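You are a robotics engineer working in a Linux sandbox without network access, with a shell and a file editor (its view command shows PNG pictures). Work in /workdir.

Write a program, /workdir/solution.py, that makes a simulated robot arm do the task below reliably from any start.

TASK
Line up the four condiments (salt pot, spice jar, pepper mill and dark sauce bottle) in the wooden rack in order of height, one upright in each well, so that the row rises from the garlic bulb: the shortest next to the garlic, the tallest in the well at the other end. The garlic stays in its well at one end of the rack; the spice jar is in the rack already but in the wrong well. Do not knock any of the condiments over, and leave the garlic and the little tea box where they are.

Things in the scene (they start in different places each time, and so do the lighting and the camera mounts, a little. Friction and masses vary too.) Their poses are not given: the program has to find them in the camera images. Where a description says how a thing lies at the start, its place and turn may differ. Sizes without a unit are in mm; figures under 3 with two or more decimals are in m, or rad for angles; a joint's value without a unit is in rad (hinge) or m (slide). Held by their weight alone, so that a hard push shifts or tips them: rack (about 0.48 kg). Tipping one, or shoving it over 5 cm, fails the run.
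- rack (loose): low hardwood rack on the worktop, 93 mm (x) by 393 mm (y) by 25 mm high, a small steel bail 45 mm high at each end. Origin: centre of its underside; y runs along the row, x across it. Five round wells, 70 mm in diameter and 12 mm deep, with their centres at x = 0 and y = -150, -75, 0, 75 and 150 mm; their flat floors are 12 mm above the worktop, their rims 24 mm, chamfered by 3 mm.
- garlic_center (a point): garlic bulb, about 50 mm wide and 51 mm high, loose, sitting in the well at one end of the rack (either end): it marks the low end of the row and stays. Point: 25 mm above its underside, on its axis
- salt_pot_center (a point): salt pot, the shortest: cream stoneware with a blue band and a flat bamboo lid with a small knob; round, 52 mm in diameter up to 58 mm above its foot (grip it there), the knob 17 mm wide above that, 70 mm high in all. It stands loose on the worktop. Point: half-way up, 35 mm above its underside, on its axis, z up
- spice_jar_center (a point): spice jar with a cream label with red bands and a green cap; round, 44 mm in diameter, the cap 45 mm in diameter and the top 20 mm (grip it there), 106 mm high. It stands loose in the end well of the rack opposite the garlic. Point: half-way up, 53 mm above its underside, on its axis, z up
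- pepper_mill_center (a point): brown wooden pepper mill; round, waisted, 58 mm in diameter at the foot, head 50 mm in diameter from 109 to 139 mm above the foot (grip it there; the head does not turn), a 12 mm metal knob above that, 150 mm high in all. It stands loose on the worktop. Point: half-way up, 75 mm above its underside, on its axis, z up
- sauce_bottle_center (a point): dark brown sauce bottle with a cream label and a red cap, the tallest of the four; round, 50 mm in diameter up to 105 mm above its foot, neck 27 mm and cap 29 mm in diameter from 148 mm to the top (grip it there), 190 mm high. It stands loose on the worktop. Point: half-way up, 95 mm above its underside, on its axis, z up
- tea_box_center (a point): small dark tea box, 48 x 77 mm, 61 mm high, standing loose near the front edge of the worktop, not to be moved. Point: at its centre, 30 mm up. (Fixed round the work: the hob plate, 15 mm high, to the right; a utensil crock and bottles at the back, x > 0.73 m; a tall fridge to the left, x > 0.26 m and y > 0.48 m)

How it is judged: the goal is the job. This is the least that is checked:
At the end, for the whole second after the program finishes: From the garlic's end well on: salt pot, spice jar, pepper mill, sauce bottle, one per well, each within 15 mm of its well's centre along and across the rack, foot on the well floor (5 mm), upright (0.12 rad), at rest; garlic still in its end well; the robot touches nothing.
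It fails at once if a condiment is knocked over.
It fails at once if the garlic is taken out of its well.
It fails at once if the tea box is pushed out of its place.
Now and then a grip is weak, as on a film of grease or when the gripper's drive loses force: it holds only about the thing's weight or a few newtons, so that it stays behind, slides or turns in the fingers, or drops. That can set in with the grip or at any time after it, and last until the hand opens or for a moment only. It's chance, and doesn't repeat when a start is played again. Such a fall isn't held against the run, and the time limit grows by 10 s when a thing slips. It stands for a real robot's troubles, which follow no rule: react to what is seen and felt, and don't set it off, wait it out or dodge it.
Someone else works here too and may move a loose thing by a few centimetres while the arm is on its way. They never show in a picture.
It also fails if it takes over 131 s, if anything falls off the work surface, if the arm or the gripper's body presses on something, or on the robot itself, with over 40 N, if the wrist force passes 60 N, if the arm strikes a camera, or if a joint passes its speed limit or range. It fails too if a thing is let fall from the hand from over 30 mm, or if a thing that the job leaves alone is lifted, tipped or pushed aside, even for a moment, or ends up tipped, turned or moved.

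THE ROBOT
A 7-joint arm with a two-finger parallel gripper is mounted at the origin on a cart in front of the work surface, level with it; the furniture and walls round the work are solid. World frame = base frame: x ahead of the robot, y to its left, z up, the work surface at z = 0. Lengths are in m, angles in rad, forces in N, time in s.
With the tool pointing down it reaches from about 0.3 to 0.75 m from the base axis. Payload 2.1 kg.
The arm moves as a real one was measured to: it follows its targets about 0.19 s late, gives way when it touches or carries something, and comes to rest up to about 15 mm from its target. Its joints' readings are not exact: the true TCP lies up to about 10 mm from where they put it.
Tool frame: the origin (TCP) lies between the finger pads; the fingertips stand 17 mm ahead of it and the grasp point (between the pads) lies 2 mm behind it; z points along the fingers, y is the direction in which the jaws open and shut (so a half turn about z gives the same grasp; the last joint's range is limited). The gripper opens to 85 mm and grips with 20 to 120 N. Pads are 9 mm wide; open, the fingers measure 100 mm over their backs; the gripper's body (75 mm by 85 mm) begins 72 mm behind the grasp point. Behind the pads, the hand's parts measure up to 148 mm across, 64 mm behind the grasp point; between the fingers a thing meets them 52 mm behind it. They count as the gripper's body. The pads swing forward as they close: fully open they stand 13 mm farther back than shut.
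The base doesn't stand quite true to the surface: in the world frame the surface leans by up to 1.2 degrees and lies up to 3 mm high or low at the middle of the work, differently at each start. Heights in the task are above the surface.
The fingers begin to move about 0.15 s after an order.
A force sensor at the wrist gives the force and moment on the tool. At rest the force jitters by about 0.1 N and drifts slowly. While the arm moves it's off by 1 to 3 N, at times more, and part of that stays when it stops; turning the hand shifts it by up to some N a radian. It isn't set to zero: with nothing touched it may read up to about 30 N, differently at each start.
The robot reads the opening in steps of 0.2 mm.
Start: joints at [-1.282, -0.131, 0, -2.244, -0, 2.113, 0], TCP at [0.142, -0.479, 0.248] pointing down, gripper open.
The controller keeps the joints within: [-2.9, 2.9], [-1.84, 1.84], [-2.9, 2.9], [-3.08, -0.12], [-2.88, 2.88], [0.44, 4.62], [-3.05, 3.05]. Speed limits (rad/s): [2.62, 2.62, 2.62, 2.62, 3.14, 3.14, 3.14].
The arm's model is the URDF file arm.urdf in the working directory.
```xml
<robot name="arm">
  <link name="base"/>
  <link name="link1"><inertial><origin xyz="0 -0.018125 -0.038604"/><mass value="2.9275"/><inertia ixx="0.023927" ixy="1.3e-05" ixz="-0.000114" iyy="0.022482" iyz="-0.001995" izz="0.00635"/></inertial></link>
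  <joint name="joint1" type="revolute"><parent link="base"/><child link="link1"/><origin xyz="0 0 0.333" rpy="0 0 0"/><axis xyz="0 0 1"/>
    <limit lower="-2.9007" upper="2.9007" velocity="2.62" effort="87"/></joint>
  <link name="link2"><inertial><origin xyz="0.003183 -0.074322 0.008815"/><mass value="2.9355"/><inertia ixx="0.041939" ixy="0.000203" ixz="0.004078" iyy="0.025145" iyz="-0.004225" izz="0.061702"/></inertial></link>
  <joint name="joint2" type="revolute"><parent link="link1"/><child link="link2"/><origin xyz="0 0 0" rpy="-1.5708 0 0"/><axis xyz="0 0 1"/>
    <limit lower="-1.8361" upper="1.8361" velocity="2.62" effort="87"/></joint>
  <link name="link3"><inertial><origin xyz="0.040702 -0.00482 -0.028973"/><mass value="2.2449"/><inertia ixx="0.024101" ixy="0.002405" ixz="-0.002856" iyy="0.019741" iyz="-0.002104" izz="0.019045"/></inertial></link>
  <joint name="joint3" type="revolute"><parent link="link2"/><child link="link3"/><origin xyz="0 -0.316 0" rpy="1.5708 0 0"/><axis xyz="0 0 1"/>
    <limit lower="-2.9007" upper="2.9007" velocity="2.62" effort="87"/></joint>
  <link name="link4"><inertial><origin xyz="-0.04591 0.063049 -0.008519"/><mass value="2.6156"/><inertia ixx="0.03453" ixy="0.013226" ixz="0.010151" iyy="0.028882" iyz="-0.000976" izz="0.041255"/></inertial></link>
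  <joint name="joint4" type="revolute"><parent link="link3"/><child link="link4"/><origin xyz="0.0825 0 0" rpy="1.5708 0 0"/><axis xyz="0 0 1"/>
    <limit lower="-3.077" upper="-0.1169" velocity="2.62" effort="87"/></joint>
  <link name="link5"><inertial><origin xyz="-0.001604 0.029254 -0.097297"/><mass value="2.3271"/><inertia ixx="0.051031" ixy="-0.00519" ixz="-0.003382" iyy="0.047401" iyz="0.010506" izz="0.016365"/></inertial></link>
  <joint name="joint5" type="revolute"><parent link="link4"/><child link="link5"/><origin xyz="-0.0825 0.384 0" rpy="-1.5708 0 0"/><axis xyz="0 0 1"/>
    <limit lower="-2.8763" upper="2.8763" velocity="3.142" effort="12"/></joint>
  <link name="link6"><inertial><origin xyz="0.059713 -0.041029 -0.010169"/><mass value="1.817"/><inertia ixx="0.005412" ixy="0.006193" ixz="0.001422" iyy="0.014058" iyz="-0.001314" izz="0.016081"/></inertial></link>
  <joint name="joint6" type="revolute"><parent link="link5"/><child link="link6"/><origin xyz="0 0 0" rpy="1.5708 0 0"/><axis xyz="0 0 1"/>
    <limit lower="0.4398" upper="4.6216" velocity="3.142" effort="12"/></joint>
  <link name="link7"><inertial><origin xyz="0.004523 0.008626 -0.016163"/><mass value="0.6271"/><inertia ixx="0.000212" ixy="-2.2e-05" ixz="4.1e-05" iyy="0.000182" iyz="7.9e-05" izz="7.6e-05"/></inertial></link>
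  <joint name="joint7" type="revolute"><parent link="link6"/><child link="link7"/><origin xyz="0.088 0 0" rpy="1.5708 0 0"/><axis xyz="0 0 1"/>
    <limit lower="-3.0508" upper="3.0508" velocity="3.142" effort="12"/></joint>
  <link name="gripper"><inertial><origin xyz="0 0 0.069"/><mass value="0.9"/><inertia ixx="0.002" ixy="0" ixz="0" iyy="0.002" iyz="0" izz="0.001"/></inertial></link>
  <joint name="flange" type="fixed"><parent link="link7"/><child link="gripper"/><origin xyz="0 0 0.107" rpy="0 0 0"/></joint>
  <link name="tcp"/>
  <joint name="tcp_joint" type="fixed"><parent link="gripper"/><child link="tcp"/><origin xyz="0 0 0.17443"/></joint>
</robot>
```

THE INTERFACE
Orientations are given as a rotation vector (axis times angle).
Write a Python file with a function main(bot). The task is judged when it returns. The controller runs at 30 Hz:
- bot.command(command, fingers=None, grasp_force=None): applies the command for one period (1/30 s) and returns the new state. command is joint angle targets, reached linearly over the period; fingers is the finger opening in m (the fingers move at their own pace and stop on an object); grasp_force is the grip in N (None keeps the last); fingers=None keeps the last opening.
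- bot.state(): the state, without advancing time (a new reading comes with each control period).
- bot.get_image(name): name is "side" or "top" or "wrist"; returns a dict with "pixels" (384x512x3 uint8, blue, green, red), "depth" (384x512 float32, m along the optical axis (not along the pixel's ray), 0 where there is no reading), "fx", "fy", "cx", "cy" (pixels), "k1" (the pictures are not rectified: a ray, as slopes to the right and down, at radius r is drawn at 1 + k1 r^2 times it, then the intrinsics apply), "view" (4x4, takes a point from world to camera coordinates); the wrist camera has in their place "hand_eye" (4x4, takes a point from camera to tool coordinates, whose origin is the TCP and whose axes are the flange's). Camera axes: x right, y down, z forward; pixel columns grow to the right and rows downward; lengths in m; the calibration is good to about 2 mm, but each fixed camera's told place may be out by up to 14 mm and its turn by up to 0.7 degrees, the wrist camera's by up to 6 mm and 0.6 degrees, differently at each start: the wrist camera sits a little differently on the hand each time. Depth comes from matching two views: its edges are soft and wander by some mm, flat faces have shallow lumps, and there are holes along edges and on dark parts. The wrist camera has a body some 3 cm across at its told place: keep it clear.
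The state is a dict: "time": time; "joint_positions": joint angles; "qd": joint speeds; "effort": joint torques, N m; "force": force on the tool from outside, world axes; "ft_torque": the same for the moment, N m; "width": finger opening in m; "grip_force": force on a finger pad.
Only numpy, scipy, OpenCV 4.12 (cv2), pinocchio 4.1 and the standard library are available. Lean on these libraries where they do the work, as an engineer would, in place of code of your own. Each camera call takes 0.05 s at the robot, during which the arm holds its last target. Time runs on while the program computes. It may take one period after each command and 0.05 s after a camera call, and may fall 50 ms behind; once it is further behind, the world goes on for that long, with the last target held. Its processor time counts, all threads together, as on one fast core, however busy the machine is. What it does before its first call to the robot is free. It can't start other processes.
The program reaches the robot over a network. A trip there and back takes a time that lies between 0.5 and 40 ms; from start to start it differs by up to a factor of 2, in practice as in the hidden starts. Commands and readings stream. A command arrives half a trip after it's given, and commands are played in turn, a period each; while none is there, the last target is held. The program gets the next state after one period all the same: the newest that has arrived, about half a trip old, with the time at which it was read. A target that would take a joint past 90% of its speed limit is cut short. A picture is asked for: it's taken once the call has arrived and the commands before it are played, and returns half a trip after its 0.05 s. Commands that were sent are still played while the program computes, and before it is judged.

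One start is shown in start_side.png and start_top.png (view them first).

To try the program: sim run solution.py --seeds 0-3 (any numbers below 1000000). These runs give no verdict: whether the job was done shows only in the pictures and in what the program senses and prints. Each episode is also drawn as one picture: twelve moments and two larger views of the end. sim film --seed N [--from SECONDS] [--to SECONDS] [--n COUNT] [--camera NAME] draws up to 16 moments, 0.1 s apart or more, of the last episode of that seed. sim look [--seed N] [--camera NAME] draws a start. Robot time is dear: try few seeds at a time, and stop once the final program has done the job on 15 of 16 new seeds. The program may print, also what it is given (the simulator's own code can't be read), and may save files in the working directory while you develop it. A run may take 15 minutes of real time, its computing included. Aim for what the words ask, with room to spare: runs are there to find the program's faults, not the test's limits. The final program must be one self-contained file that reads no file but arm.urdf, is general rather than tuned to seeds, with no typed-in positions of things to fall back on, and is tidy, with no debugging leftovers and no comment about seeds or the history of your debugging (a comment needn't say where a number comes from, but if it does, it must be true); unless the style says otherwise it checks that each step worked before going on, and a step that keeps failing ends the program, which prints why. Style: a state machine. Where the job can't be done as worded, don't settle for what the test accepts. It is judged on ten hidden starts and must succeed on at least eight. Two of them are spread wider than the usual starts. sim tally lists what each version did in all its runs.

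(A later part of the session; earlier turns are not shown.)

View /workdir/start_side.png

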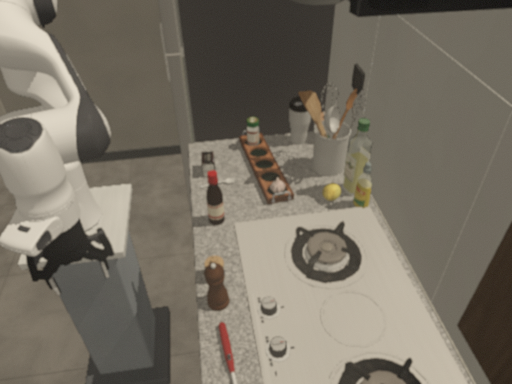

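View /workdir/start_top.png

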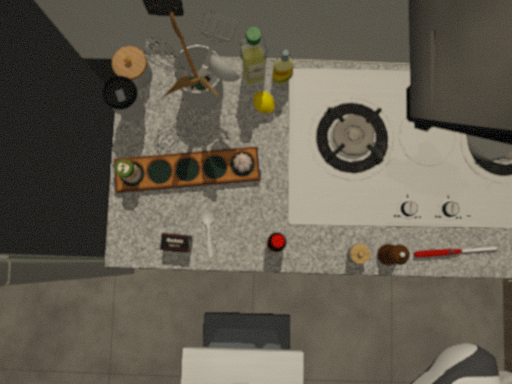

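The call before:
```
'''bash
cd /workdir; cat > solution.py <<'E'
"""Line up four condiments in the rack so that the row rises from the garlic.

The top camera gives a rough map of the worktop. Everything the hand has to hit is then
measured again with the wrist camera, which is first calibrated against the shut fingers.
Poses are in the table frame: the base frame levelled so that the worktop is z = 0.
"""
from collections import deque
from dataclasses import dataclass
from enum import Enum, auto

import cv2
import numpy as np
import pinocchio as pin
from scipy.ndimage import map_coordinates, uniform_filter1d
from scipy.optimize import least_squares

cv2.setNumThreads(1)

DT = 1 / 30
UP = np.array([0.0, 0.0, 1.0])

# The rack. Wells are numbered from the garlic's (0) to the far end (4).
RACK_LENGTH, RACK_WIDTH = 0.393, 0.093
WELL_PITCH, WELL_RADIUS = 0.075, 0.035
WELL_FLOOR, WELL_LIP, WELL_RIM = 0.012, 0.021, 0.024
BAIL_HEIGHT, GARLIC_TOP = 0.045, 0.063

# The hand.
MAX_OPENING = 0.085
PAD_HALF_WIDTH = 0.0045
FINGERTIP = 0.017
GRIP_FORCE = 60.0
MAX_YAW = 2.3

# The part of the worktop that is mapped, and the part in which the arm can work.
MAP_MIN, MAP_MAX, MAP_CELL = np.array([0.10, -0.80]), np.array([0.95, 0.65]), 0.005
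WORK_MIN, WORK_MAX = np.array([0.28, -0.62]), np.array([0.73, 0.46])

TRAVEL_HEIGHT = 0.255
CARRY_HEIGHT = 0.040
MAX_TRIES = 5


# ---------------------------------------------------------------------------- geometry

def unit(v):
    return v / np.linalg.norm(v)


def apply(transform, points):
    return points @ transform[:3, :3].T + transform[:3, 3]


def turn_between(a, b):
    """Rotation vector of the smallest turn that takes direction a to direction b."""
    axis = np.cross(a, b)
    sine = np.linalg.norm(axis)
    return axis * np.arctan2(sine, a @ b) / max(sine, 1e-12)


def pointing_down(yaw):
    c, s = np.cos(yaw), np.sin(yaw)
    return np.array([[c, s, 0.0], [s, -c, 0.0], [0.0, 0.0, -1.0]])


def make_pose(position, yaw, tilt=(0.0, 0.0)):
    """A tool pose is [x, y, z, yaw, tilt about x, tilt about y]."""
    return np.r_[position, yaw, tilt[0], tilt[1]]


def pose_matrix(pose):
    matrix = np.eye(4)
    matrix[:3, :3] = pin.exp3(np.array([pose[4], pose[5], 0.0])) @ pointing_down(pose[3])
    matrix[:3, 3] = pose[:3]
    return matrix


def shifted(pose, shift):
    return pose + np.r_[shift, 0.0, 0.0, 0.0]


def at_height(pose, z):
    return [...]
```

View /workdir/dev/m.png

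```text
survey 327 ms State.CALIBRATE
Rack(centre=array([0.6199, 0.1125, 0.    ]), heading=np.float64(4.6774823953448035)) [array([ 0.614, -0.034,  0.012]), array([ 0.422 , -0.254 ,  0.0035]), array([ 0.446, -0.382,  0.   ]), array([ 0.466, -0.066,  0.   ])] 0.38471276
off 25 ms [ 0.0038 -0.0029 -0.0027]
look 8 ms [ 0.      0.0003 -0.    ]
rack 38 ms True
Rack(centre=array([0.6022, 0.1248, 0.    ]), heading=np.float64(4.651713990073587))
look 7 ms [ 0.0177  0.0049 -0.0099]
rack 36 ms True
Rack(centre=array([0.6066, 0.1251, 0.0015]), heading=np.float64(4.650130636870971))
look 6 ms [ 0.0115 -0.0063 -0.0053]
rack 39 ms True
Rack(centre=array([0.6047, 0.1227, 0.0009]), heading=np.float64(4.650871795777995))
look 8 ms [-0.0024 -0.0028 -0.0004]
rack 39 ms True
Rack(centre=array([ 0.6027,  0.1245, -0.0022]), heading=np.float64(4.652281913751097))
2 [ 0.0005 -0.0169 -0.009 ]
spice jar 17 ms True
     Stance(foot=array([ 0.6139, -0.0101,  0.0255]), axis=array([-0.3405, -0.4452,  0.8282])) 0.697986577181208
sauce bottle 25 ms True
     Stance(foot=array([ 0.4034, -0.2512, -0.0047]), axis=array([0.007 , 0.0157, 0.9999])) 0.9888524590163934
pepper mill 18 ms True
     Stance(foot=array([ 0.4303, -0.3756, -0.0027]), axis=array([0.0091, 0.0032, 1.    ])) 0.9940119760479041
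salt pot 16 ms True
     Stance(foot=array([ 0.4501, -0.0623, -0.0078]), axis=array([0.0042, 0.0198, 0.9998])) 0.9870410367170627
3 [ 0.0084 -0.0105 -0.0051]
spice jar 17 ms True
     Stance(foot=array([ 0.5976, -0.0288,  0.0301]), axis=array([-0.0073,  0.0057,  1.    ])) 0.9924812030075187
sauce bottle 30 ms True
     Stance(foot=array([ 0.4053, -0.2475, -0.0003]), axis=array([-0.0091,  0.01  ,  0.9999])) 0.9948253557567918
pepper mill 5 ms False
salt pot 17 ms True
     Stance(foot=array([ 0.4508, -0.0584, -0.0009]), axis=array([-0.0052,  0.0098,  0.9999])) 0.9936883629191321
4 [ 0.0095 -0.0085 -0.0059]
spice jar 12 ms False
sauce bottle 72 ms True
     Stance(foot=array([ 0.4048, -0.2444, -0.002 ]), axis=array([-0.0108,  0.0315,  0.9994])) 1.0
pepper mill 11 ms False
salt pot 49 ms True
     Stance(foot=array([ 0.4502, -0.0544, -0.0012]), axis=array([-0.0026,  0.0074,  1.    ])) 0.987778958554729
7 [ 0.      0.0003 -0.    ]
spice jar 72 ms True
     Stance(foot=array([ 0.5951, -0.0206,  0.0313]), axis=array([-0.0009, -0.0225,  0.9997])) 0.7067745197168858
sauce bottle 11 ms False
pepper mill 3 ms False
salt pot 27 ms True
     Stance(foot=array([ 0.4472, -0.0525, -0.0002]), axis=array([0.001 , 0.0083, 1.    ])) 0.9856087125632049
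8 [-0.0024 -0.0028 -0.0004]
spice jar 25 ms True
     Stance(foot=array([ 0.5961, -0.0195,  0.0094]), axis=array([ 0.0039, -0.0308,  0.9995])) 0.9958995386981035
sauce bottle 4 ms False
pepper mill 2 ms False
salt pot 17 ms True
     Stance(foot=array([ 0.4478, -0.0524, -0.0015]), axis=array([ 0.0071, -0.0069,  1.    ])) 0.9903209373408048
grasp 6 ms (array([ 0.403 , -0.2391,  0.1659, -1.61  ,  0.    ,  0.    ]), np.float64(0.03))
```

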